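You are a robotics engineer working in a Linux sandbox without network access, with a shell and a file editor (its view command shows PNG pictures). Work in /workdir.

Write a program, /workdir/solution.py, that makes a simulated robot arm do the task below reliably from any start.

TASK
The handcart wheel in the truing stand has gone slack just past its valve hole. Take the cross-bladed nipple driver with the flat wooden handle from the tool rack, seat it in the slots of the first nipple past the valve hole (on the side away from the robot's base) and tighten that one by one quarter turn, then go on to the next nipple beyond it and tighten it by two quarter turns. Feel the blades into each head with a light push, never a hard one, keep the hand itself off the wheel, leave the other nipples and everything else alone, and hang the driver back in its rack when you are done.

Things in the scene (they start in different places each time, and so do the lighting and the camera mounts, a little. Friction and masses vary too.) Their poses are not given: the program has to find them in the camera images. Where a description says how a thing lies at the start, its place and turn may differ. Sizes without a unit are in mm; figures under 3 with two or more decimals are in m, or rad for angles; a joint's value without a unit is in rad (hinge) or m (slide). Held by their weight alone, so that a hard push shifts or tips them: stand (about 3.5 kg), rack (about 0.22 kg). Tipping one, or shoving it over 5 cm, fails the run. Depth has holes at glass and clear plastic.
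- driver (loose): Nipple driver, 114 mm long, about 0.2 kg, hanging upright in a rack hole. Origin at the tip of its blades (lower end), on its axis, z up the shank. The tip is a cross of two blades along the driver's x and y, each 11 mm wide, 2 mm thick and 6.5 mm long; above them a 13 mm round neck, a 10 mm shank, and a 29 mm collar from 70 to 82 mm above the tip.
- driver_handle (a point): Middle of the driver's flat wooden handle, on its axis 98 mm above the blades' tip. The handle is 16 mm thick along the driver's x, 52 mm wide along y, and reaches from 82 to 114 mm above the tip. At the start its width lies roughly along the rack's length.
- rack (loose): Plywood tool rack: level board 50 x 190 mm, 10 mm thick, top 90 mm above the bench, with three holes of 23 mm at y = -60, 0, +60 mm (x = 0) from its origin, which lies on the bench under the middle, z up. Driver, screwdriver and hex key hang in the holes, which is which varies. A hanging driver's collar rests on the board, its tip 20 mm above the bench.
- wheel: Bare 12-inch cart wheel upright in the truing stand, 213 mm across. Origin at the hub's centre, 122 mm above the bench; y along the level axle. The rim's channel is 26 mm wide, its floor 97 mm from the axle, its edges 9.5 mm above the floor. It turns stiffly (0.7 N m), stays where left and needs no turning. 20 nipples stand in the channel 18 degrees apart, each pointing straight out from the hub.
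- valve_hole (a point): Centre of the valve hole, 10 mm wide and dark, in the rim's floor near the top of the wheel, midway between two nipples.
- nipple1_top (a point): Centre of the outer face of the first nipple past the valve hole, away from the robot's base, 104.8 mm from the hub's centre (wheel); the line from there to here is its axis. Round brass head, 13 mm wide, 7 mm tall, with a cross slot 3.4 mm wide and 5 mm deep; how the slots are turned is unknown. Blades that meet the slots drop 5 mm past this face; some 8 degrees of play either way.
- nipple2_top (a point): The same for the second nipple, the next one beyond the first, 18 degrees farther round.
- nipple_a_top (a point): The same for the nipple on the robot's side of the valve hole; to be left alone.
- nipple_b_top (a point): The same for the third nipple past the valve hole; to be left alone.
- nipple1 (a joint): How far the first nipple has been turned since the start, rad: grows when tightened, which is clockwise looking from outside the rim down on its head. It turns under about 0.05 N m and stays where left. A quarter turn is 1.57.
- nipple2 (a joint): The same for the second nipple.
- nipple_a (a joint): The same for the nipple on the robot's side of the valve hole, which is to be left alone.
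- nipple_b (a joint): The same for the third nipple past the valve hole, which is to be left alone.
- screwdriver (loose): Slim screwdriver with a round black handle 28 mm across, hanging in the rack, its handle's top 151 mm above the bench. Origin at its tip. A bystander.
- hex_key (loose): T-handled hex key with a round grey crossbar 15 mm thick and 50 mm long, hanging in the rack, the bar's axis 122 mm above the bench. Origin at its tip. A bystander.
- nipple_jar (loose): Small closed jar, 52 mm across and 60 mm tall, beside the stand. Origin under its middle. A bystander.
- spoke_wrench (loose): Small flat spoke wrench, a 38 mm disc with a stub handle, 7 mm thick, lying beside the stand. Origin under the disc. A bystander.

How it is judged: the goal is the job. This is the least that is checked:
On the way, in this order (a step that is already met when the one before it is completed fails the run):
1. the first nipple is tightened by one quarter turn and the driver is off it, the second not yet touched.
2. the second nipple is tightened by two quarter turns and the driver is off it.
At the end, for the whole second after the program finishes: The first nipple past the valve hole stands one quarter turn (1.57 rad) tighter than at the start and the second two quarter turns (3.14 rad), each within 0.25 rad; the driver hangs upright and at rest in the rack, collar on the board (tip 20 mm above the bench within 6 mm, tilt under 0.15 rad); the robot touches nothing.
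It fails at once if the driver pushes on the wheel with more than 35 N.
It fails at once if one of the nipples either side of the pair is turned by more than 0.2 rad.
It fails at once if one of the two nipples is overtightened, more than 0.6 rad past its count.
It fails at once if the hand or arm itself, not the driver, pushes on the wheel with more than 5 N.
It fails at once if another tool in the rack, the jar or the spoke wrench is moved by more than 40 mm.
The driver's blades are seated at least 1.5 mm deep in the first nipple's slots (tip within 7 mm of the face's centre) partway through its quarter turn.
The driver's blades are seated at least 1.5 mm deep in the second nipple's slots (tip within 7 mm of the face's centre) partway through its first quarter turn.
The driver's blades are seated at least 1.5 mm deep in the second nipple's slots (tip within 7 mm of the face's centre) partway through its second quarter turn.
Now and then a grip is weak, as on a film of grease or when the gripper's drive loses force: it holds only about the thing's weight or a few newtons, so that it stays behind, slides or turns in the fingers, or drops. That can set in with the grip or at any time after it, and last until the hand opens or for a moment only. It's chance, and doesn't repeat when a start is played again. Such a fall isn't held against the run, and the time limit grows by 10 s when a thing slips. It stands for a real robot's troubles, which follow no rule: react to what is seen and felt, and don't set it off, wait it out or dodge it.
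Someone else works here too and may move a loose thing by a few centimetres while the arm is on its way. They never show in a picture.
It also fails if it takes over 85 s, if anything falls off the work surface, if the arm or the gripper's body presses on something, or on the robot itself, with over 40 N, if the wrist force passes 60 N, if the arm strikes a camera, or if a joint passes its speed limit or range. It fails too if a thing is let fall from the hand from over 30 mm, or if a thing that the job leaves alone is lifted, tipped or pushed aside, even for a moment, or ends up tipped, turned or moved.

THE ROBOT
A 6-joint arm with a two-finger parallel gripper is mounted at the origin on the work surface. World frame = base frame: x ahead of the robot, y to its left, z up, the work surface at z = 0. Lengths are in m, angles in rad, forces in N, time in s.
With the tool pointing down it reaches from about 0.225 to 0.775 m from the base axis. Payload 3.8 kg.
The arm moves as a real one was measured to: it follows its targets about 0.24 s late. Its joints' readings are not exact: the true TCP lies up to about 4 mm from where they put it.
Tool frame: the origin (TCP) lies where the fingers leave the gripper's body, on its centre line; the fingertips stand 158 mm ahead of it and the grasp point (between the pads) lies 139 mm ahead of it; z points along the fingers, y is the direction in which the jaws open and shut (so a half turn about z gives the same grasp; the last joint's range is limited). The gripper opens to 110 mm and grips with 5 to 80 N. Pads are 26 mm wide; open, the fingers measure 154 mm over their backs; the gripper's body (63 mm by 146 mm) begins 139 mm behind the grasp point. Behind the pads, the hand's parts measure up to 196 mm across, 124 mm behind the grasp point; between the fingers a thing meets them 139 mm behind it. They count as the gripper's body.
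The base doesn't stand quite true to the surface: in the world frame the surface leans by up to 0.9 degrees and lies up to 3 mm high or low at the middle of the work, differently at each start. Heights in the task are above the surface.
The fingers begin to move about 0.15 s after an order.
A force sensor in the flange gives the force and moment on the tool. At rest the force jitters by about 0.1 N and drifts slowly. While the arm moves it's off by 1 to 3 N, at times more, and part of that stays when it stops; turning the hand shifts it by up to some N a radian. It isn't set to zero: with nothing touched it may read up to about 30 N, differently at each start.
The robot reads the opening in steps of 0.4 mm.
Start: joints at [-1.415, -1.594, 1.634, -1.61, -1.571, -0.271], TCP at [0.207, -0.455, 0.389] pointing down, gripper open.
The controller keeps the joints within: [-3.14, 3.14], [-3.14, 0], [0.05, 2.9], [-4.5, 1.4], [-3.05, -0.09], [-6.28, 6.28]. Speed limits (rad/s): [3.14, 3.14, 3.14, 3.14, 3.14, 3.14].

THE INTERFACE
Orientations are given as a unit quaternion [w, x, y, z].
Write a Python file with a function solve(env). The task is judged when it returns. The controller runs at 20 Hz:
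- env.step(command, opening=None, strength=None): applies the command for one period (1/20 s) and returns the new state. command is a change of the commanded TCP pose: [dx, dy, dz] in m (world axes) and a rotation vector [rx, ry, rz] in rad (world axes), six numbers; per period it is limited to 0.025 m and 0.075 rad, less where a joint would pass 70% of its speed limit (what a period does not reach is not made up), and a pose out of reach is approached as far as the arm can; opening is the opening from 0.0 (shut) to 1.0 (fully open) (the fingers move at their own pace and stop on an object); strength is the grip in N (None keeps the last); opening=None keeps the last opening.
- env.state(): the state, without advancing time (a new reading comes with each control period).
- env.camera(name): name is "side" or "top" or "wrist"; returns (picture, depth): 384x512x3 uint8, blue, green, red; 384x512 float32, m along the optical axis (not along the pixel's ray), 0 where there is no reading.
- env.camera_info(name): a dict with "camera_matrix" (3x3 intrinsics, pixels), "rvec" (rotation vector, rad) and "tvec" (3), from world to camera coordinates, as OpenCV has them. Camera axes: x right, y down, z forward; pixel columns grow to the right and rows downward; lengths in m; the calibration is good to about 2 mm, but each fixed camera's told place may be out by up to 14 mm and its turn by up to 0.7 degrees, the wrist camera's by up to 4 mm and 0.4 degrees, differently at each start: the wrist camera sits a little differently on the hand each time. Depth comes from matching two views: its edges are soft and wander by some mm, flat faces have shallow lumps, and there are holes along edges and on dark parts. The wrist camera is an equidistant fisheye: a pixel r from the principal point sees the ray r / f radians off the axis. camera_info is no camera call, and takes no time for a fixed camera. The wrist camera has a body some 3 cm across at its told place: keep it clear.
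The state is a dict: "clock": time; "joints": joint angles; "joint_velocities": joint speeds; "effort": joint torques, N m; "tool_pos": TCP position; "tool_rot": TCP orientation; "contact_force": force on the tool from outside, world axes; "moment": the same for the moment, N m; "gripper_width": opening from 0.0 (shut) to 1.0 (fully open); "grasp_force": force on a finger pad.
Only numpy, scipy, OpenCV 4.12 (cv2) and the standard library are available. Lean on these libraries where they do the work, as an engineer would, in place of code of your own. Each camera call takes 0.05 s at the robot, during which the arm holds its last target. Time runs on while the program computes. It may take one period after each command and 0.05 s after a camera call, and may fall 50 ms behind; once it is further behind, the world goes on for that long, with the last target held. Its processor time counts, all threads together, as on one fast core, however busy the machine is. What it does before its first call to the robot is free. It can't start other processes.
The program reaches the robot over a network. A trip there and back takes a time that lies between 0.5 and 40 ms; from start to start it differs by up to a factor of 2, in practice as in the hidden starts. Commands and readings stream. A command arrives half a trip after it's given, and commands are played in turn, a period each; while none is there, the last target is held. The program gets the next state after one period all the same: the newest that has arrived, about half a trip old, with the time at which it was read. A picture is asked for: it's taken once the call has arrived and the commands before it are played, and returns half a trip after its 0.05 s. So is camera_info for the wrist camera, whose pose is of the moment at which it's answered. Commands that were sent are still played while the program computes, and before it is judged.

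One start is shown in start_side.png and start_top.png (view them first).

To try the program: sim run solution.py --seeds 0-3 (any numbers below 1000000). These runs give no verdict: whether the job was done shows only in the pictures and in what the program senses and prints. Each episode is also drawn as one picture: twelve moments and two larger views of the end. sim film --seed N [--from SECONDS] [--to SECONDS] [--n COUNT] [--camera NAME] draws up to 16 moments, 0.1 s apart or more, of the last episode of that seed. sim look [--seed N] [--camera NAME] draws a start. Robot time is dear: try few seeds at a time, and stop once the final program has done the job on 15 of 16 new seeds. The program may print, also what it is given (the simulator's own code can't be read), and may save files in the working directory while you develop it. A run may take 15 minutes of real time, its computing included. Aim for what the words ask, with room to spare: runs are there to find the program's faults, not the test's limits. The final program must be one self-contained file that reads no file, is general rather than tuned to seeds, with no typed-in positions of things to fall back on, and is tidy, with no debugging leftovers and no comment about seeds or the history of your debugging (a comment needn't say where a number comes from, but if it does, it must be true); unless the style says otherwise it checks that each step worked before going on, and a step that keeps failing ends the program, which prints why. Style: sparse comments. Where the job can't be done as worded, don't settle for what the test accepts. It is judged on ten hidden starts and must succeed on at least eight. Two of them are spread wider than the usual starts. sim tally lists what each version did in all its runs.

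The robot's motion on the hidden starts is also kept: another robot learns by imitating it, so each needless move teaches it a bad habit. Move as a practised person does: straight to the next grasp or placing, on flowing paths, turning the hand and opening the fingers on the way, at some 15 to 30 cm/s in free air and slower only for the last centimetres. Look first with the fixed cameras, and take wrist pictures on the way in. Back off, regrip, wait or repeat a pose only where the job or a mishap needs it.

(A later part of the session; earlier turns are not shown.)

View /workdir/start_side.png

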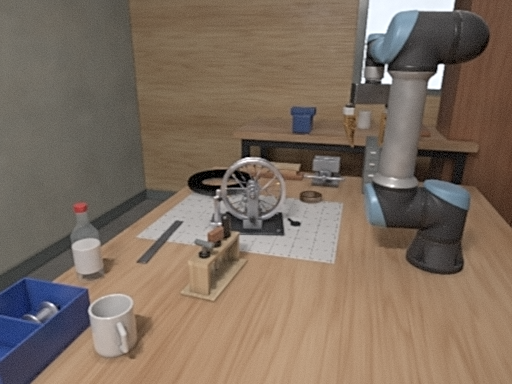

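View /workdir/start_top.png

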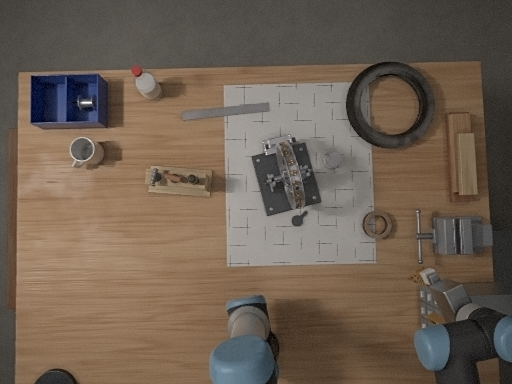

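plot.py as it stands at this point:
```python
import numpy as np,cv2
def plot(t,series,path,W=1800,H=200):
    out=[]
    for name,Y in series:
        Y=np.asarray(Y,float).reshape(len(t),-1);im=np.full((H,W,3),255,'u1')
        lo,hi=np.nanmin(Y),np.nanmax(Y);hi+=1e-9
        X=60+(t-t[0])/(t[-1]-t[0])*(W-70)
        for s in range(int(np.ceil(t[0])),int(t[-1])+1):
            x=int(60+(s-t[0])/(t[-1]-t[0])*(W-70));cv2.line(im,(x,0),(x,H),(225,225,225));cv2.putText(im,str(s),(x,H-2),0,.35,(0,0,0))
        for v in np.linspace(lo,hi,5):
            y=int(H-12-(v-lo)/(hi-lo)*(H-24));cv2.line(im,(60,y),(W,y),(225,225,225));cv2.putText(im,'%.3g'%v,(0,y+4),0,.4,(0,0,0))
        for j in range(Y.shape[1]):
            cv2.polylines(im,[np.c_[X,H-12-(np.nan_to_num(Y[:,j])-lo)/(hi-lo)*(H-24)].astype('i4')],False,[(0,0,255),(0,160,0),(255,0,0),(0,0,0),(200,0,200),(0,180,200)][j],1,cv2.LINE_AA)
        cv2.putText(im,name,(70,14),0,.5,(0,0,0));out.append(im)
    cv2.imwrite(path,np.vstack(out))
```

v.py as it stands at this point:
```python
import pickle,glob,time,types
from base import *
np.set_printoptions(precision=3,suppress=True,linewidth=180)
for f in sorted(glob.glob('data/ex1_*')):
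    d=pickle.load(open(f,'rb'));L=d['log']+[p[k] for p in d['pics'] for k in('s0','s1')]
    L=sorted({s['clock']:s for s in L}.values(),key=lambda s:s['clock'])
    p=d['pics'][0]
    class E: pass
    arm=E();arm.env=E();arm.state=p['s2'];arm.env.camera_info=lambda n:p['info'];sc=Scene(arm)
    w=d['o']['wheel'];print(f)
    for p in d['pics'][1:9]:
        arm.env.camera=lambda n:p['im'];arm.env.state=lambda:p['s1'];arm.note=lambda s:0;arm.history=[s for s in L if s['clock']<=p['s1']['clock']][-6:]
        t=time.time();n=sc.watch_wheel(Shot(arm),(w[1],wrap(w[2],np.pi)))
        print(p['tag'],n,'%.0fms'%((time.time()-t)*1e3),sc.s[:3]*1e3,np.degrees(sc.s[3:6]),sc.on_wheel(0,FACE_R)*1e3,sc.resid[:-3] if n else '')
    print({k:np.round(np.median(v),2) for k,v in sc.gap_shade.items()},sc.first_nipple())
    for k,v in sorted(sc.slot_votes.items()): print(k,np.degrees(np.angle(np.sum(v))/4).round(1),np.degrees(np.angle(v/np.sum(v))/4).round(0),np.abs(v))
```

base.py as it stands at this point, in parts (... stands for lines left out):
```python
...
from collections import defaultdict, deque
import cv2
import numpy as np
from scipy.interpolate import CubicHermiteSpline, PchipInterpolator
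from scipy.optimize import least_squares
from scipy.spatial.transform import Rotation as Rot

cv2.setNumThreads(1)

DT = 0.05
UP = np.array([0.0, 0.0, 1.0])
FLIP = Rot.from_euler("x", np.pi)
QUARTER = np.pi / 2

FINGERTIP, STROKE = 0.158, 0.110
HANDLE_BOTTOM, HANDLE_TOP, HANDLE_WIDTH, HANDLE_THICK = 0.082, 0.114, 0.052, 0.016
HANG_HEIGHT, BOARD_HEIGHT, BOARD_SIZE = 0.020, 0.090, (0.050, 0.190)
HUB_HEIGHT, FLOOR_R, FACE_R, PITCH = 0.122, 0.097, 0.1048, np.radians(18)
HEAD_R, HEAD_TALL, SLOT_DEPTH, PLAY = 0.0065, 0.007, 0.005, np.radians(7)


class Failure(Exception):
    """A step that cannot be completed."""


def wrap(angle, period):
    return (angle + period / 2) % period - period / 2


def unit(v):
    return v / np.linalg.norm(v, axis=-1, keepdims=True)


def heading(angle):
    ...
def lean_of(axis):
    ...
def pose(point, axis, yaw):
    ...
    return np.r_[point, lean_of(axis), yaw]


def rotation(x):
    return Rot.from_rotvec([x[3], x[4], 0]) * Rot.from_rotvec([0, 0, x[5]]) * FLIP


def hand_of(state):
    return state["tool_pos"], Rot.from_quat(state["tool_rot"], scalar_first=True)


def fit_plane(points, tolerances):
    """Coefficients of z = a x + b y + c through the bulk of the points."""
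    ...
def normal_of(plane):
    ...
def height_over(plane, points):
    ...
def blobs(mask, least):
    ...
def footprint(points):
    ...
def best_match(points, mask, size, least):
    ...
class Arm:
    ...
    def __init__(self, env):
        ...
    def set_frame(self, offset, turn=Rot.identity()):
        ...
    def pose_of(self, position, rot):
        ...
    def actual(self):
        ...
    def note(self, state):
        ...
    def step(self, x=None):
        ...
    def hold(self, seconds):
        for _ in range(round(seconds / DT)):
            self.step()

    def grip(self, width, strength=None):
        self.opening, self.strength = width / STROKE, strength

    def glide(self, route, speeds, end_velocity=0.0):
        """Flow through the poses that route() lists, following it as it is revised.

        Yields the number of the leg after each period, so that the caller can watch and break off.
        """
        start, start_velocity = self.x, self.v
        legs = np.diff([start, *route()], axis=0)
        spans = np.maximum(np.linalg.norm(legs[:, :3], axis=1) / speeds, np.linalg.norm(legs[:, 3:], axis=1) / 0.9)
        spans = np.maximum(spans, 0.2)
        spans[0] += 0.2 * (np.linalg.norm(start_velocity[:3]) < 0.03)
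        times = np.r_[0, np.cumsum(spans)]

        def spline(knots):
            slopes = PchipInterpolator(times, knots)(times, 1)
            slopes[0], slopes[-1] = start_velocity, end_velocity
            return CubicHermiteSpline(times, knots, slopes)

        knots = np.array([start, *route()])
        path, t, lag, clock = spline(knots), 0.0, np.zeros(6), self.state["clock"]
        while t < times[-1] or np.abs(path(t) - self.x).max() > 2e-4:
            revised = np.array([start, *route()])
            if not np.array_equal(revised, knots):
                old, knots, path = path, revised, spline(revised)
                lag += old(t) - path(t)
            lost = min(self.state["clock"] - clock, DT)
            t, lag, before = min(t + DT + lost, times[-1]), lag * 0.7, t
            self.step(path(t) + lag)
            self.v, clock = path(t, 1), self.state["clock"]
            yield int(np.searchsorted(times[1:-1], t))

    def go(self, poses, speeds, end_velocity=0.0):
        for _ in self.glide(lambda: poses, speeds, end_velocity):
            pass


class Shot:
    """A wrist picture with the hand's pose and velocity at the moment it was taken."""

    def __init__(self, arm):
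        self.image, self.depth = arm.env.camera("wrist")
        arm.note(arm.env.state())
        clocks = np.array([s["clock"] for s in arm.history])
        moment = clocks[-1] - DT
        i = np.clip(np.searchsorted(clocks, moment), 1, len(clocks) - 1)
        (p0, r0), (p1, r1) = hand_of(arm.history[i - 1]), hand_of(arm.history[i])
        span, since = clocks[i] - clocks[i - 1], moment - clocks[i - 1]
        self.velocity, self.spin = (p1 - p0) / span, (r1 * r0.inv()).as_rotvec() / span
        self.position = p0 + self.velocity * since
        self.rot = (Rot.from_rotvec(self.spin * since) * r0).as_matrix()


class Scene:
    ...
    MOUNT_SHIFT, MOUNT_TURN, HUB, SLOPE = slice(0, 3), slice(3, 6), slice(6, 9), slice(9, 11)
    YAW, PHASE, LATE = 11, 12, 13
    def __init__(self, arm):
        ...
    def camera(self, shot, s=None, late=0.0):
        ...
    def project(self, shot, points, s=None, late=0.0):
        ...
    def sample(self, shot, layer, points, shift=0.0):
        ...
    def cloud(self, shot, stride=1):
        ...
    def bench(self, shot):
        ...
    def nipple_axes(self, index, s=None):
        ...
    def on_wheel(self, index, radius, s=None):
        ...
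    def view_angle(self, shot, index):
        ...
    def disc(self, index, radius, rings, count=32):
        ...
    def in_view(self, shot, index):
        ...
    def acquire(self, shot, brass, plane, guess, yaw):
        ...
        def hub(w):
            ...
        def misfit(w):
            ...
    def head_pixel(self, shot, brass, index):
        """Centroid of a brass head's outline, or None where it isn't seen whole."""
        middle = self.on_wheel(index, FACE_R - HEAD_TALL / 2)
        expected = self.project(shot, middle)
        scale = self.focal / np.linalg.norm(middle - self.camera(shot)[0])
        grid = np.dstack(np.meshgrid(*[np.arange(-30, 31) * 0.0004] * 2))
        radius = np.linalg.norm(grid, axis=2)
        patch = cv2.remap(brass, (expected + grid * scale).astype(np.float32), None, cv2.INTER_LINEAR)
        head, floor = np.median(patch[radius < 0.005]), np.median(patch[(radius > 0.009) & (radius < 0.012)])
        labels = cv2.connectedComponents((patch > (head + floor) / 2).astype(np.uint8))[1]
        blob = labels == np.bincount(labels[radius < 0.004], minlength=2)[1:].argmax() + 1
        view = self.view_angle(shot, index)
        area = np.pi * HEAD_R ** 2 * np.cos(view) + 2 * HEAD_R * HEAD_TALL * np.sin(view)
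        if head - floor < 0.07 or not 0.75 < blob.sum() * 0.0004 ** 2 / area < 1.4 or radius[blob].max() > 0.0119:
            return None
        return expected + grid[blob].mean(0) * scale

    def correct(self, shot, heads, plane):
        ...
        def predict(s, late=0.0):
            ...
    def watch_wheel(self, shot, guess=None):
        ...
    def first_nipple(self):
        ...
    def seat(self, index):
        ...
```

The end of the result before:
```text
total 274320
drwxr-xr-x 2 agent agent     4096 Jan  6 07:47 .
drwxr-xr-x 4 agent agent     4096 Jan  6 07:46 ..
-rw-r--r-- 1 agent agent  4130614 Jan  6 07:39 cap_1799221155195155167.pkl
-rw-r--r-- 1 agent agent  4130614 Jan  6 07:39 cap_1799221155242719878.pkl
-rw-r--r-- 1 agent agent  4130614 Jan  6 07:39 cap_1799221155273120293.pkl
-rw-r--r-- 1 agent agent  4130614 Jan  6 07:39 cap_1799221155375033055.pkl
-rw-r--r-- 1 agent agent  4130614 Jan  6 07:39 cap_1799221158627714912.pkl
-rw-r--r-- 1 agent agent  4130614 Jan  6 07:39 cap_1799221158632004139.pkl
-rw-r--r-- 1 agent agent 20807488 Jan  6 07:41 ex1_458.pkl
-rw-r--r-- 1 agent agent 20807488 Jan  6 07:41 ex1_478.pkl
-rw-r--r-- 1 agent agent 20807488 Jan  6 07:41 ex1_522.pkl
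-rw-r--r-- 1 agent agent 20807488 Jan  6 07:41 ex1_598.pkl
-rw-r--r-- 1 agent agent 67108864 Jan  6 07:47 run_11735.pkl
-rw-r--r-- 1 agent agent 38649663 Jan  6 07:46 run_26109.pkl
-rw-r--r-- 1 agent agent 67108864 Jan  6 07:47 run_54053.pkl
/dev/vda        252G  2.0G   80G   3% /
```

```bash
cd /workdir; cat > v.py <<'E'
import pickle,glob,cv2,numpy as np
from plot import plot
from scipy.spatial.transform import Rotation as Rot
rows=[]
for n,(key,t0,t1) in enumerate((('54053',19.5,24.5),('11735',14,20))):
    u=pickle._Unpickler(open('data/run_%s.pkl'%key,'rb'))
    try:u.load()
    except Exception as e: pass
    ds=[v for v in u.memo.values() if isinstance(v,dict)]
    L=[v for v in ds if 'cp' in v and t0<v['clock']<t1];P=[v for v in ds if 'im' in v and 's1' in v]
    print([round(p['s1']['clock'],1) for p in P])
    g=lambda k:np.array([s[k] for s in L]);t=g('clock');F=g('contact_force');M=g('moment')
    plot(t,[('z',1000*np.c_[g('cp')[:,2],g('tool_pos')[:,2]].clip(0,g('cp')[:,2].min()+.008)),('F',F-F[12]),('M',M-M[12])],'pics/p%d.png'%n)
    if n==1:
        for p in P[-17:]:
            z=p['im'][1];s=np.s_[150:290,220:340]
            rows.append(np.vstack([p['im'][0][s],cv2.applyColorMap(np.clip((z[s]-.17)/.17*255,0,255).astype('u1'),cv2.COLORMAP_TURBO)]))
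cv2.imwrite('pics/a.png',np.vstack([cv2.imread('pics/p%d.png'%i) for i in (0,1)]))
cv2.imwrite('pics/b.png',cv2.resize(np.hstack([rows[i] for i in (0,3,4,8,16)]),None,fx=3.3,fy=3.3,interpolation=cv2.INTER_CUBIC))
E
python3 v.py
```

View /workdir/pics/a.png

View /workdir/pics/b.png

```text
[0.1, 2.0, 2.2, 2.4, 2.6, 2.9, 3.1, 3.6, 3.8, 4.0, 4.2, 4.4, 4.6, 4.8, 5.0, 5.3, 5.5, 5.7, 5.9, 6.1, 6.3, 6.5, 6.8, 7.0, 7.2, 7.4, 7.6, 7.8, 8.0, 8.2, 8.4, 8.7, 8.9, 9.1, 9.3, 10.1, 11.0, 11.2, 11.4, 11.7, 12.0, 12.2, 12.5, 12.8, 13.0, 13.3, 13.5, 13.8]
[0.1, 1.4, 1.6, 1.8, 2.0, 2.2, 3.5, 3.7, 3.9, 4.1, 4.3, 4.5, 4.8, 5.0, 5.2, 5.4, 5.6, 5.8, 6.0, 6.2, 6.5, 6.7, 6.9, 7.1, 7.3, 7.5, 7.7, 7.9, 8.1, 8.3, 9.3, 10.1, 10.2, 10.5, 10.8, 11.0, 11.3, 11.5, 11.8, 12.1, 12.3, 12.6, 12.8, 13.1, 13.4, 13.6, 13.9, 14.2]
```

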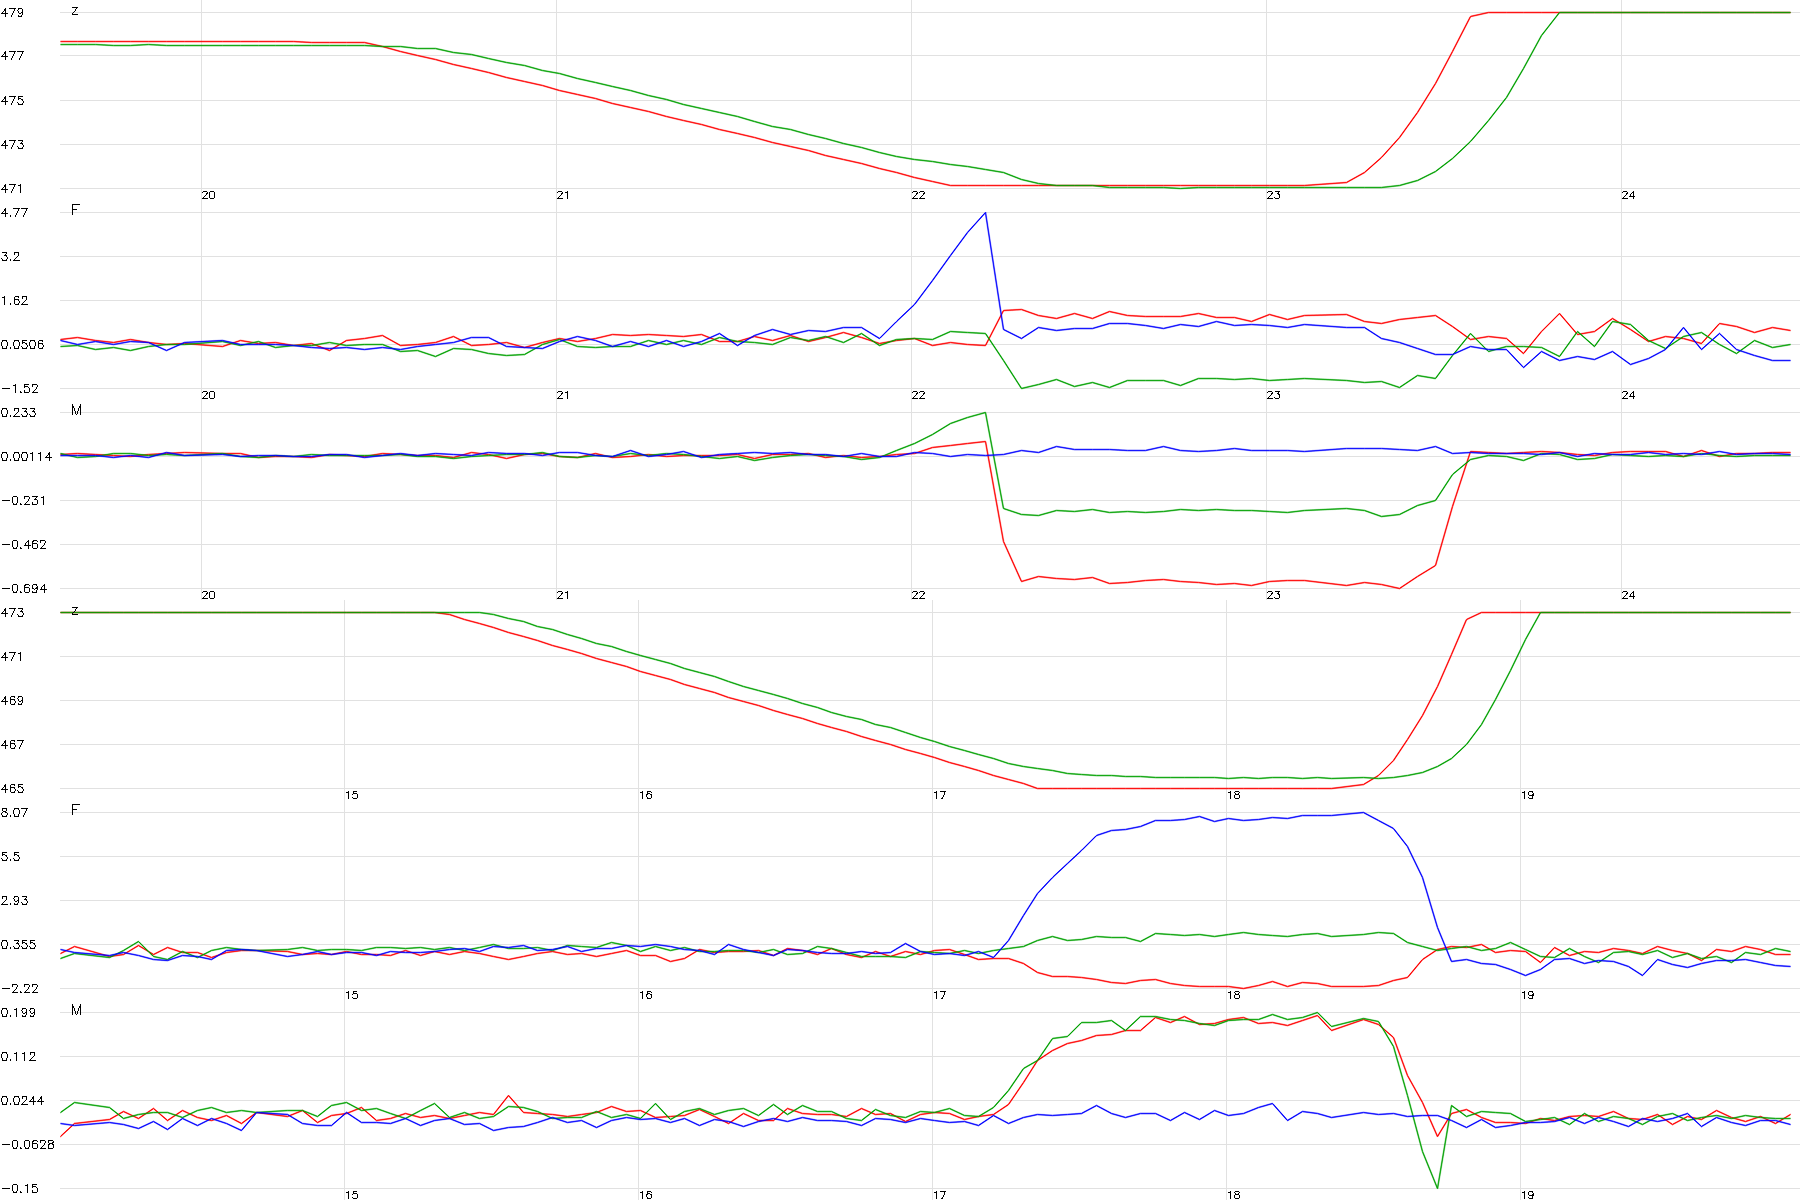

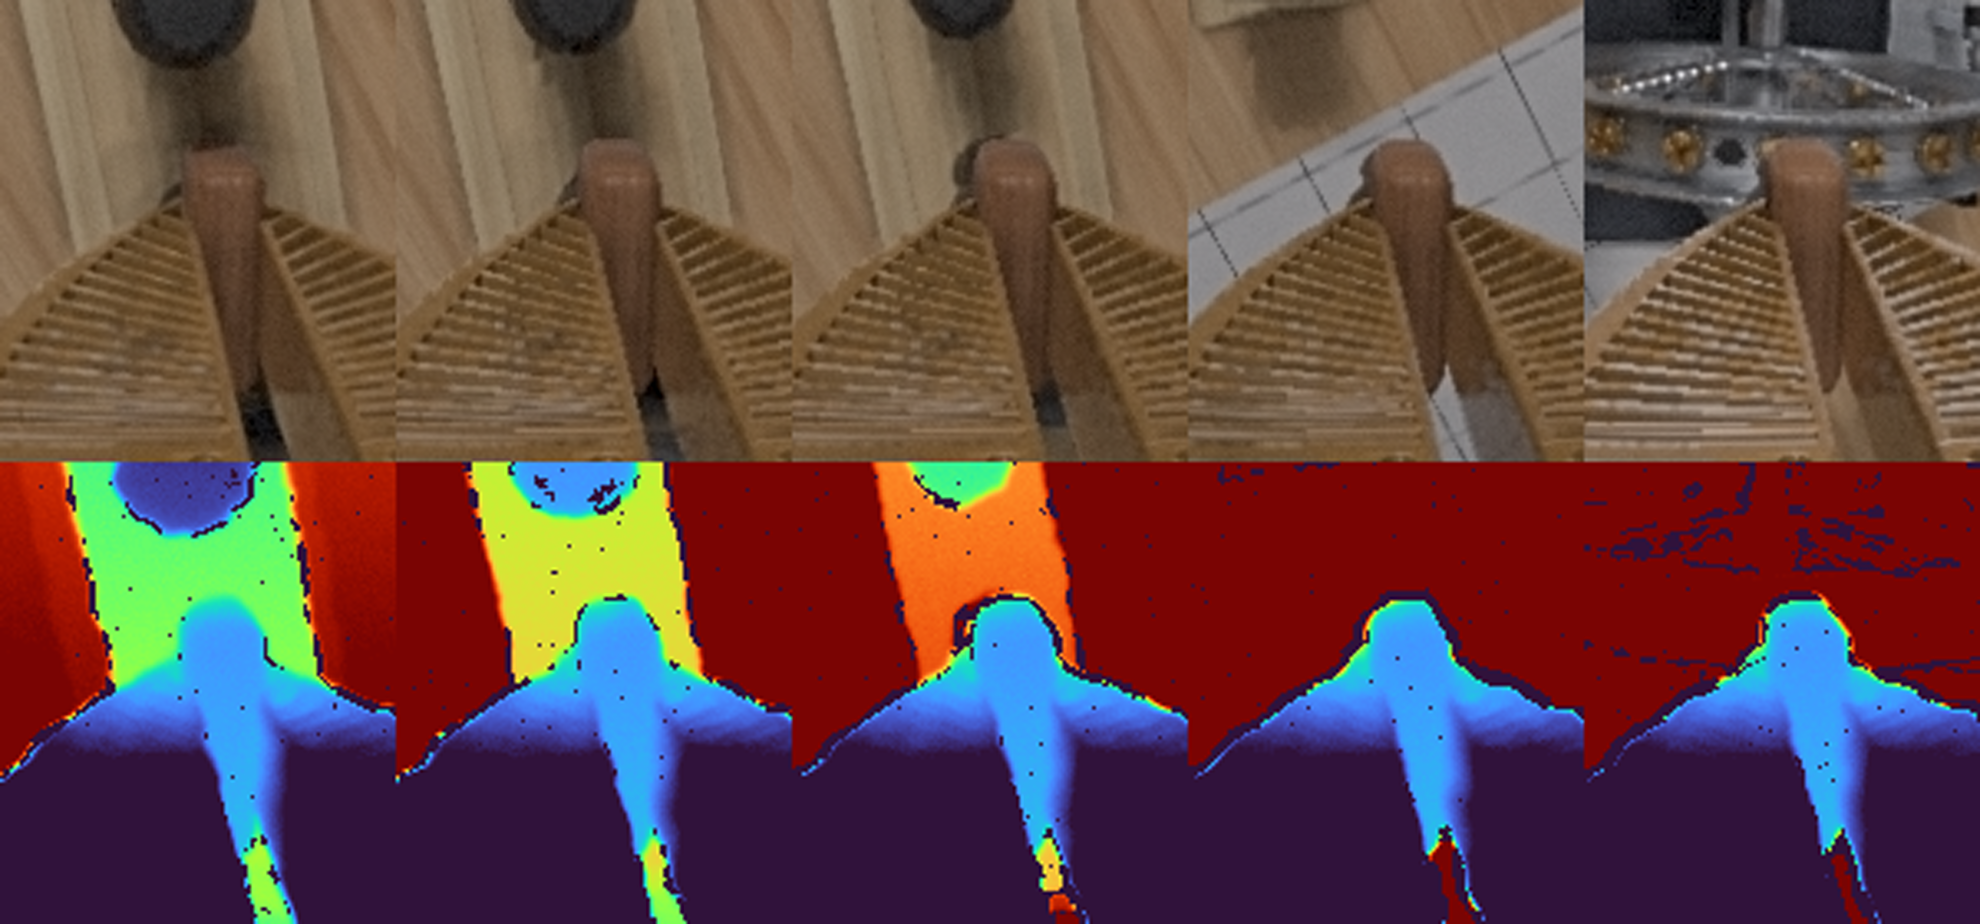

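```bash
cd /workdir; rm data/run_*; python3 - <<'E'
s=open('base.py').read()
old=s[s.index("        knots = np.array([start, *route()])\n        path, t"):s.index("    def go(self")]
s=s.replace(old,'''        knots = np.array([start, *route()])
        path, t, lag, clock = spline(knots), 0.0, np.zeros(6), self.state["clock"]
        while t < times[-1]:
            t = min(t + DT + min(self.state["clock"] - clock, DT), times[-1])
            self.step(path(t) + lag)
            self.v, clock = path(t, 1), self.state["clock"]
            yield int(np.searchsorted(times[1:-1], t))
            revised = np.array([start, *route()])
            if not np.array_equal(revised, knots):
                old, knots, path = path, revised, spline(revised)
                lag += old(t) - path(t)
            lag *= 0.7
        while np.abs(knots[-1] - self.x).max() > 1e-4:
            self.step(self.x + np.clip(knots[-1] - self.x, -CREEP, CREEP))

    def settle(self, tolerance):
        """Wait for the arm to catch up with its target; a lasting gap is motion the controller cut."""
        for _ in range(20):
            if np.linalg.norm(self.actual[:3] - self.x[:3]) < tolerance and abs(self.actual[5] - self.x[5]) < 0.02:
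                return
            self.step()
        goal, self.target = self.x, hand_of(self.state)
        self.x = self.actual
        self.go([goal], 0.05)
        self.hold(0.3)

    def wrench(self, count=1):
        return np.mean([np.r_[s["contact_force"], s["moment"]] for s in list(self.history)[-count:]], 0)

''')
s=s.replace("QUARTER = np.pi / 2\n","QUARTER = np.pi / 2\nCREEP = np.array([0.002] * 3 + [0.03] * 3)\n")
s=s.replace("def go(self, poses, speeds, end_velocity=0.0):\n        for _ in self.glide(lambda: poses, speeds, end_velocity):","def go(self, poses, speeds):\n        for _ in self.glide(lambda: poses, speeds):")
s=s.replace("def glide(self, route, speeds, end_velocity=0.0):","def glide(self, route, speeds):").replace("start_velocity, end_velocity","start_velocity, 0.0")
s=s.replace("""        grid = np.dstack(np.meshgrid(*[np.arange(-30, 31) * 0.0004] * 2))
        radius = np.linalg.norm(grid, axis=2)
        patch = cv2.remap(brass, (expected + grid * scale).astype(np.float32), None, cv2.INTER_LINEAR)
""","""        grid = np.dstack(np.meshgrid(*[np.arange(-30, 31) * 0.0004] * 2))
        radius = np.linalg.norm(grid, axis=2)
        patch = cv2.remap(brass, (expected + grid * scale).astype(np.float32), None, cv2.INTER_LINEAR)
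        peak = np.where(radius < 0.007, cv2.GaussianBlur(patch, (0, 0), 9), -1).argmax()
        expected = expected + grid.reshape(-1, 2)[peak] * scale
        patch = cv2.remap(brass, (expected + grid * scale).astype(np.float32), None, cv2.INTER_LINEAR)
""")
s=s.replace("def hand_of(state):",'''def axis_of(x):
    return -rotation(x).apply(UP)


def raised(x, distance):
    return np.r_[x[:3] + distance * axis_of(x), x[3:]]


def turned_near(x, yaw, period):
    """The pose among x's equals, a period apart in yaw, that is nearest to yaw."""
    return np.r_[x[:5], yaw + wrap(x[5] - yaw, period)]


def hand_of(state):''')
s=s.replace('''class Failure(Exception):
    """A step that cannot be completed."""
''','''class Failure(Exception):
    """A step that cannot be completed."""


class Slip(Exception):
    """The driver has moved in the fingers or left them."""
''')
s+='''
    def find_handle(self, shot, near):
        """Pose of the driver hanging near a place, from its handle's top face, or None."""
        plane, points = self.bench(shot), self.cloud(shot)
        top = HANG_HEIGHT + HANDLE_TOP
        _, green, red = cv2.split(cv2.GaussianBlur(shot.image, (0, 0), 1).astype(np.float32))
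        mask = (red - green > 0.07 * (red + green + 20)) & (np.abs(height_over(plane, points) - top) < 0.004)
        for blob in blobs(mask, 150):
            face = points[blob][:, :2].astype(float)
            centre = face.mean(0)
            misfit = np.abs(footprint(face)[1] - [HANDLE_THICK - 0.002, HANDLE_WIDTH - 0.002]).sum()
            if misfit < 0.008 and np.linalg.norm(centre - near[:2]) < 0.16:
                length, normal = np.linalg.eigh(np.cov(face.T))[1][:, 1], normal_of(plane)
                tip = np.r_[centre, plane @ [*centre, 1] + top] - HANDLE_TOP * normal
                return pose(tip, normal, np.arctan2(length[1], length[0]))
        return None

    def find_hole(self, shot, near):
        """Where the driver's tip hangs in the empty hole of the rack near a place, or None."""
        plane = self.bench(shot)
        spread = np.dstack(np.meshgrid(*[np.arange(-90, 91) * 0.001] * 2)) + near[:2]
        board = np.dstack([spread, spread @ plane[:2] + plane[2] + BOARD_HEIGHT])
        pixels = self.project(shot, board).astype(np.float32)
        height = cv2.remap(height_over(plane, self.cloud(shot)), pixels, None, cv2.INTER_NEAREST) - BOARD_HEIGHT
        through = cv2.morphologyEx((~(height > -0.004)).astype(np.uint8), cv2.MORPH_OPEN, np.ones((5, 5)))
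        for blob in blobs(through > 0, 150):
            size = footprint(board[blob])[1]
            collar = (cv2.dilate(blob.astype(np.uint8), np.ones((9, 9))) > 0) & ~blob
            if size[0] > 0.016 and size[1] < 0.029 and np.mean(np.abs(height[collar]) < 0.005) > 0.8:
                return board[blob].mean(0) - (BOARD_HEIGHT - HANG_HEIGHT) * normal_of(plane)
        return None

    def held_handle(self, shot):
        """(x, z, tilt about y) in the hand's frame of the near edge of the handle's top face, or None."""
        window = np.s_[140:300, 240:330]
        local = self.rays[window] * shot.depth[window][..., None]
        x, y, z = (local[shot.depth[window] > 0] @ self.mount_rot.T + self.mount).T
        y = y + self.s[1]
        strip = (y > -0.005) & (y < 0.003) & (z > 0.09) & (z < FINGERTIP + 0.01)
        face = strip & (np.abs(x + 0.004) < 0.014)
        if face.sum() < 120:
            return None
        keep = face
        for tolerance in (0.004, 0.002, 0.0015):
            slope, level = np.polyfit(x[keep], z[keep], 1)
            flat = strip & (np.abs(z - slope * x - level) < tolerance)
            keep = face & flat
            if keep.sum() < 80:
                return None
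        edge = np.percentile(x[flat], 1)
        return np.array([edge, level + slope * edge, -np.arctan(slope)])
'''
open('base.py','w').write(s)
t=open('task1.py').read()
open('survey.py','w').write("\n"+t[:t.index("GRIP_AT")])
E
cat > task.py <<'E'

GRIP_AT, GRIP_FORCE, OPEN = 0.089, 60, 0.055
SENSOR_LEVER = 0.39
CLEAR_OF_WHEEL = 0.26
DBG = []


class Job:
    def __init__(self, env):
        self.arm = Arm(env)
        self.wheel_guess, (centre, angle) = survey(env)
        self.scene = Scene(self.arm)
        # Of the two equal grasps, the one that leaves the last joint most room to tighten.
        self.hook = turned_near(pose(np.r_[centre, HANG_HEIGHT], UP, angle), 1.5 * np.pi, np.pi)
        self.held = None

    def say(self, *a):
        print('%.2f' % self.arm.state['clock'], *[np.round(x, 2) if isinstance(x, (np.ndarray, float)) else x for x in a])

    def camera_to(self, point):
        position, rot = hand_of(self.arm.state)
        return np.linalg.norm((position + rot.apply(self.scene.mount))[:2] - point[:2])

    def look_pose(self, yaw):
        centre, angle = self.wheel_guess
        x = pose(np.r_[centre, CLEAR_OF_WHEEL + 0.01] - 0.015 * heading(angle), UP, yaw)
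        x[:2] -= rotation(x).apply(self.scene.mount)[:2]
        return x

    def spot_driver(self):
        found = self.scene.find_handle(Shot(self.arm), self.hook)
        if found is not None:
            found = turned_near(found, self.hook[5], np.pi)
            jump = np.linalg.norm(found[:2] - self.hook[:2])
            self.hook = found if jump > 0.003 else 0.6 * self.hook + 0.4 * found
        return found is not None

    def fetch(self):
        arm, scene = self.arm, self.scene
        wheel = self.wheel_guess[0]
        before, after = np.linalg.norm(wheel - arm.x[:2]), np.linalg.norm(self.hook[:2] - wheel)
        over = self.look_pose(arm.x[5] + (self.hook[5] - arm.x[5]) * before / (before + after))
        arm.grip(OPEN)
        route = lambda: [over, raised(self.hook, GRIP_AT + 0.09), raised(self.hook, GRIP_AT + 0.035), raised(self.hook, GRIP_AT)]
        for k, leg in enumerate(arm.glide(route, [0.24, 0.22, 0.13, 0.07])):
            if k % 3 == 0:
                if self.camera_to(wheel) < 0.13:
                    scene.watch_wheel(Shot(arm), self.wheel_guess)
                elif leg >= 1 and self.camera_to(self.hook) < 0.13:
                    self.spot_driver()
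        self.say('gaps', {float(k): (len(v), round(float(np.median(v)), 2)) for k, v in scene.gap_shade.items()})
        arm.settle(0.001)
        self.say('seen', self.spot_driver(), self.hook * 1e3)
        arm.grip(0, GRIP_FORCE)
        for _ in range(30):
            arm.step()
            if arm.state["grasp_force"] > 0.8 * GRIP_FORCE:
                break
        position, rot = hand_of(arm.state)
        offset = rot.inv().apply(self.hook[:3] - position)
        tilt = (rot.inv() * rotation(self.hook)).as_rotvec()
        self.held = scene.held_handle(Shot(arm))
        self.say('in hand', offset * 1e3, np.degrees(tilt), self.held * 1e3, arm.state['gripper_width'] * 110)
        arm.set_frame(offset * [1, 0, 1], Rot.from_rotvec(tilt * [0, 1, 0]))

    def look(self):
        shot = Shot(self.arm)
        now = self.scene.held_handle(shot)
        DBG.append((self.arm.state['clock'], now))
        if now is None or (np.abs(now - self.held) > [0.002, 0.0012, 0.05]).any():
            self.say('SLIP?', None if now is None else (now - self.held) * 1e3, self.arm.state['gripper_width'] * 110, self.arm.state['grasp_force'])
            if now is None: raise Failure('lost')
        return shot

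    def approach(self, index, from_rack):
        arm, scene = self.arm, self.scene
        start = arm.x
        yaw = turned_near(scene.seat(index), start[5], QUARTER)[5]
        seat = lambda: turned_near(scene.seat(index), yaw, QUARTER)
        if from_rack:
            out = raised(start, 0.085)
            away = unit(out[:2] - seat()[:2])
            via = 0.25 * out + 0.75 * seat()
            via[:3] = *(seat()[:2] + 0.08 * away), CLEAR_OF_WHEEL
            lead, speeds = [out, raised(out, 0.06), via], [0.15, 0.25, 0.28, 0.17, 0.05]
        else:
            lead, speeds = [raised(start, 0.016) + [0, 0, 0, 0, 0, 0.05]], [0.05, 0.08, 0.04]
        route = lambda: [*lead, raised(seat(), 0.025 if from_rack else 0.014), raised(seat(), 0.004)]
        for k, leg in enumerate(arm.glide(route, speeds)):
            if k % 4 == 3:
                shot = self.look()
                if self.camera_to(seat()) < 0.15:
                    scene.watch_wheel(shot)
        arm.settle(0.001)
        n = scene.watch_wheel(self.look())
        self.say('hover', index, n, 'mount', scene.s[:3] * 1e3, np.degrees(scene.s[3:6]), 'late', scene.s[13] * 1e3, 'lean', np.degrees(seat()[3:]), 'votes', len(scene.slot_votes[index]))
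        return seat()

    def feel(self, zero, axis):
        """Push along the axis and side force at the tip; the moment gives the quieter side force."""
        wrench = self.arm.wrench() - zero
        return wrench[:3] @ axis, np.cross(axis, wrench[3:]) / SENSOR_LEVER

    def insert(self, seat):
        arm = self.arm
        axis, across = axis_of(seat), rotation(seat).as_matrix()[:, :2]
        zero = arm.wrench(3)
        shift, swept, face = np.zeros(3), 0.0, None
        for _ in range(260):
            push, side = self.feel(zero, axis)
            depth = (seat[:3] - arm.actual[:3]) @ axis
            if depth > 0.003 and push > 3:
                break
            if face is None and push > 2.5:
                face = depth
                self.say('touch', depth * 1e3)
            spiral = np.zeros(3)
            if face is not None and depth < face + 0.0007 and push > 2:
                swept += 0.0003
                self.spiral_before = None
            else:
                shift += 0.00008 * side * (depth > -0.001)
            angle = np.sqrt(4 * np.pi * swept / 0.001)
            spiral = across @ heading(angle)[:2] * 0.001 * angle / (2 * np.pi)
            lead = np.clip((6.5 - push) / 4500, -0.002, 0.0016)
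            arm.step(np.r_[seat[:3] + shift + spiral - (depth + lead) * axis, seat[3:]])
        else:
            raise Failure('no seat')
        self.say('seated', depth * 1e3, 'swept', swept * 1e3, 'at', (arm.actual[:3] - seat[:3]) @ across * 1e3, 'side', side @ across)
        return zero, depth - push / 10000

    def turn(self, index, seat, zero, depth, angle):
        arm = self.arm
        axis = axis_of(seat)
        self.scene.watch_wheel(self.look())
        x = arm.x.copy()
        x[:3] -= ((x[:3] - seat[:3]) @ axis + depth - 0.0003) * axis
        start, seconds = x[5], 0.5 + angle / 1.2
        profile = CubicHermiteSpline([0, 0.5, seconds - 0.5, seconds], [0, 0.3, angle - 0.3, angle], [0, 1.2, 1.2, 0])
        for t in np.arange(DT, seconds + 0.35, DT):
            push, side = self.feel(zero, axis)
            x[:3] += 0.00006 * side
            x[5] = start - profile(min(t, seconds))
            arm.step(x)
        n = self.scene.watch_wheel(self.look())
        position, rot = hand_of(arm.state)
        error = rot.inv().apply(self.scene.seat(index)[:3] - arm.actual[:3])
        self.say('turned', start - arm.actual[5], n, 'tip error', error * 1e3, 'side', rot.inv().apply(side), 'mount', self.scene.s[:3] * 1e3)
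        arm.set_frame(arm.offset + error * [1, 1, 0], arm.turn)

    def hang(self):
        arm, scene = self.arm, self.scene
        self.hook = turned_near(self.hook, arm.x[5], np.pi)
        first = self.hook.copy()
        out = raised(arm.x, 0.02) + [0, 0, 0, 0, 0, 0.05]
        via = 0.75 * out + 0.25 * self.hook
        via[:3] = *(out[:2] + 0.08 * unit(self.hook[:2] - out[:2])), CLEAR_OF_WHEEL
        route = lambda: [out, via, raised(self.hook, 0.15), raised(self.hook, 0.08)]
        for k, leg in enumerate(arm.glide(route, [0.06, 0.18, 0.26, 0.12])):
            if k % 3 == 2:
                shot = self.look()
                if self.camera_to(self.hook) < 0.15:
                    hole = scene.find_hole(shot, self.hook)
                    self.say('hole', None if hole is None else (hole - first[:3]) * 1e3)
                    if hole is not None:
                        self.hook[:3] = hole
        arm.settle(0.003)
        zero, axis = arm.wrench(3), axis_of(self.hook)
        for _ in range(100):
            push, side = self.feel(zero, axis)
            height = (arm.actual[:3] - self.hook[:3]) @ axis
            if push > 3.5 or height < -0.004:
                break
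            speed = 0.02 if height > 0.066 else np.clip(2.2 * height, 0.008, 0.08)
            arm.step(raised(arm.x, -speed * DT))
        self.say('down', height * 1e3, push, side)
        arm.step(raised(self.hook, height))
        arm.grip(0.04)
        arm.hold(0.35)
        arm.set_frame(FINGERTIP * UP)
        arm.go([raised(arm.x, 0.07)], 0.14)
        self.say('check', self.spot_driver(), (self.hook - first) * 1e3)

    def run(self):
        self.fetch()
        first = self.scene.first_nipple()
        for index, quarters in ((first, 1), (first + 1, 2)):
            seat = self.approach(index, quarters == 1)
            zero, depth = self.insert(seat)
            self.turn(index, seat, zero, depth, quarters * QUARTER + PLAY)
        self.hang()


def solve(env):
    global JOB
    JOB = Job(env)
    JOB.run()
E
python3 - <<'E'
s=open('/workdir/harness.py').read()
s=s[:s.index("    _pk.dump")]+'''    pics=[dict(p,im=(p['im'][0],(p['im'][1]*20000).clip(0,65535).astype('u2'))) for p in e.pics]
    _pk.dump(dict(log=e.log,infos=e.infos,first=e.first,dbg=globals().get('DBG'),n=len(pics)),open('/workdir/data/run_%s.pkl'%key,'wb'))
    for i in range(0,len(pics),60): _pk.dump(pics[i:i+60],open('/workdir/data/pic_%s_%d.pkl'%(key,i//60),'wb'))
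'''
open('/workdir/harness.py','w').write(s)
E
cat > ld.py <<'E'
import pickle,numpy as np
def load(key):
    d=pickle.load(open('data/run_%s.pkl'%key,'rb'));d['pics']=[]
    for i in range((d['n']+59)//60): d['pics']+=pickle.load(open('data/pic_%s_%d.pkl'%(key,i),'rb'))
    for p in d['pics']: p['im']=(p['im'][0],p['im'][1].astype('f4')/20000);p['t']=p['s1']['clock']
    return d
E
cat base.py survey.py task.py harness.py > dev.py; sim run dev.py --seeds 0-2
```

```text
seed 0: ran (31.86 s, 0.12 s of it while the program computed)
  peaks (forces smoothed over 0.04 s; joint_speed as a share of its limit): {'wrist_N': 19.58, 'joint_speed': 0.38}
  printed:
    5.33 gaps {-1.5: (3, -0.74), -0.5: (4, 0.17), 0.5: (3, 0.22)}
    5.64 seen True [6.67000e+02 2.67810e+02 2.65800e+01 8.65000e+00 1.40000e-01 4.57452e+03]
    6.05 in hand [-5.0000e-02 -4.0000e-02  2.4709e+02] [-0.   -0.01  0.07] [-18.53 133.13  20.86] 13.7
    9.18 SLIP? [ -2.18   3.32 522.71] 13.7 59.99
    9.76 hover -1 2 mount [-0.83  1.97  1.25] [0.24 0.28 0.46] late -3.45 lean [ -1.11 -13.61 262.36] votes 4
    10.41 touch -1.09
    13.51 seated 3.93 swept 13.2 at [ 2.09 -0.07] side [-0.28  0.78]
    15.88 SLIP? [-0.89  0.78 96.23] 13.7 60.0
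    15.88 turned 1.69 2 tip error [-0.73  5.78 -3.82] side [ 0.72 -0.23  0.  ] mount [-0.79  1.25  0.79]
    17.95 hover 0 2 mount [-0.9   1.09  0.77] [0.19 0.2  0.65] late -3.1 lean [  0.75   3.96 208.11] votes 13
    18.80 touch -0.25
    20.25 seated 4.21 swept 3.6 at [ 0.9  -0.37] side [0.1  0.69]
    23.93 turned 3.26 2 tip error [10.04 -1.65 -3.8 ] side [-1.61 -2.4   0.01] mount [-1.08  1.01  0.98]
    26.24 hole None
    26.45 hole None
    26.67 hole None
    26.88 hole None
    29.32 down -0.36 14.89 [-2.9  -0.64 -0.01]
    30.49 check True [-4.18 -6.95 -0.64 -2.43 -3.18  9.25]
    KEY 26109
seed 1: ran (7.25 s, 0.05 s of it while the program computed)
  peaks (forces smoothed over 0.04 s; joint_speed as a share of its limit): {'wrist_N': 2.29, 'joint_speed': 0.2}
  printed:
    5.17 gaps {-1.5: (5, 0.04), -0.5: (5, -0.72), 0.5: (5, 0.07), 1.5: (1, -0.0)}
    5.53 seen True [ 4.86980e+02  2.34870e+02  1.93400e+01 -7.30000e-01  1.00800e+01
      4.68024e+03]
    Traceback (most recent call last):
      File "/workdir/dev.py", line 721, in solve
        try: _solve(e)
             ~~~~~~^^^
      File "/workdir/dev.py", line 702, in solve
        JOB.run()
        ~~~~~~~^^
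      File "/workdir/dev.py", line 690, in run
        self.fetch()
        ~~~~~~~~~~^^
      File "/workdir/dev.py", line 568, in fetch
        self.say('in hand', offset * 1e3, np.degrees(tilt), self.held * 1e3, arm.state['gripper_width'] * 110)
                                                            ~~~~~~~~~~^~~~~
    TypeError: unsupported operand type(s) for *: 'NoneType' and 'float'
    
    KEY 54053
seed 2: ran (7.67 s, 0.05 s of it while the program computed)
  peaks (forces smoothed over 0.04 s; joint_speed as a share of its limit): {'wrist_N': 3.18, 'joint_speed': 0.21}
  printed:
    5.17 gaps {-1.5: (3, -0.69), -0.5: (3, 0.21), 0.5: (3, 0.2)}
    5.44 seen True [ 521.63  262.38   24.27    9.37   -4.65 4196.89]
    5.85 in hand [-3.600e-01  1.300e-01  2.471e+02] [ 0.   -0.   -0.23] [-26.08 136.76 223.52] 13.7
    6.11 SLIP? [-19.89   9.65 135.1 ] 13.7 59.98
    6.38 SLIP? None 13.7 59.98
    Traceback (most recent call last):
      File "/workdir/dev.py", line 721, in solve
        try: _solve(e)
             ~~~~~~^^^
      File "/workdir/dev.py", line 702, in solve
        JOB.run()
        ~~~~~~~^^
      File "/workdir/dev.py", line 693, in run
        seat = self.approach(index, quarters == 1)
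      File "/workdir/dev.py", line 596, in approach
        shot = self.look()
      File "/workdir/dev.py", line 577, in look
        if now is None: raise Failure('lost')
                        ^^^^^^^^^^^^^^^^^^^^^
    program.Failure: lost
    
    KEY 11735
seed 0 drawn, picture: /workdir/pics/film_16_0.png
seed 1 drawn, picture: /workdir/pics/film_16_1.png
seed 2 drawn, picture: /workdir/pics/film_16_2.png
3 run
```

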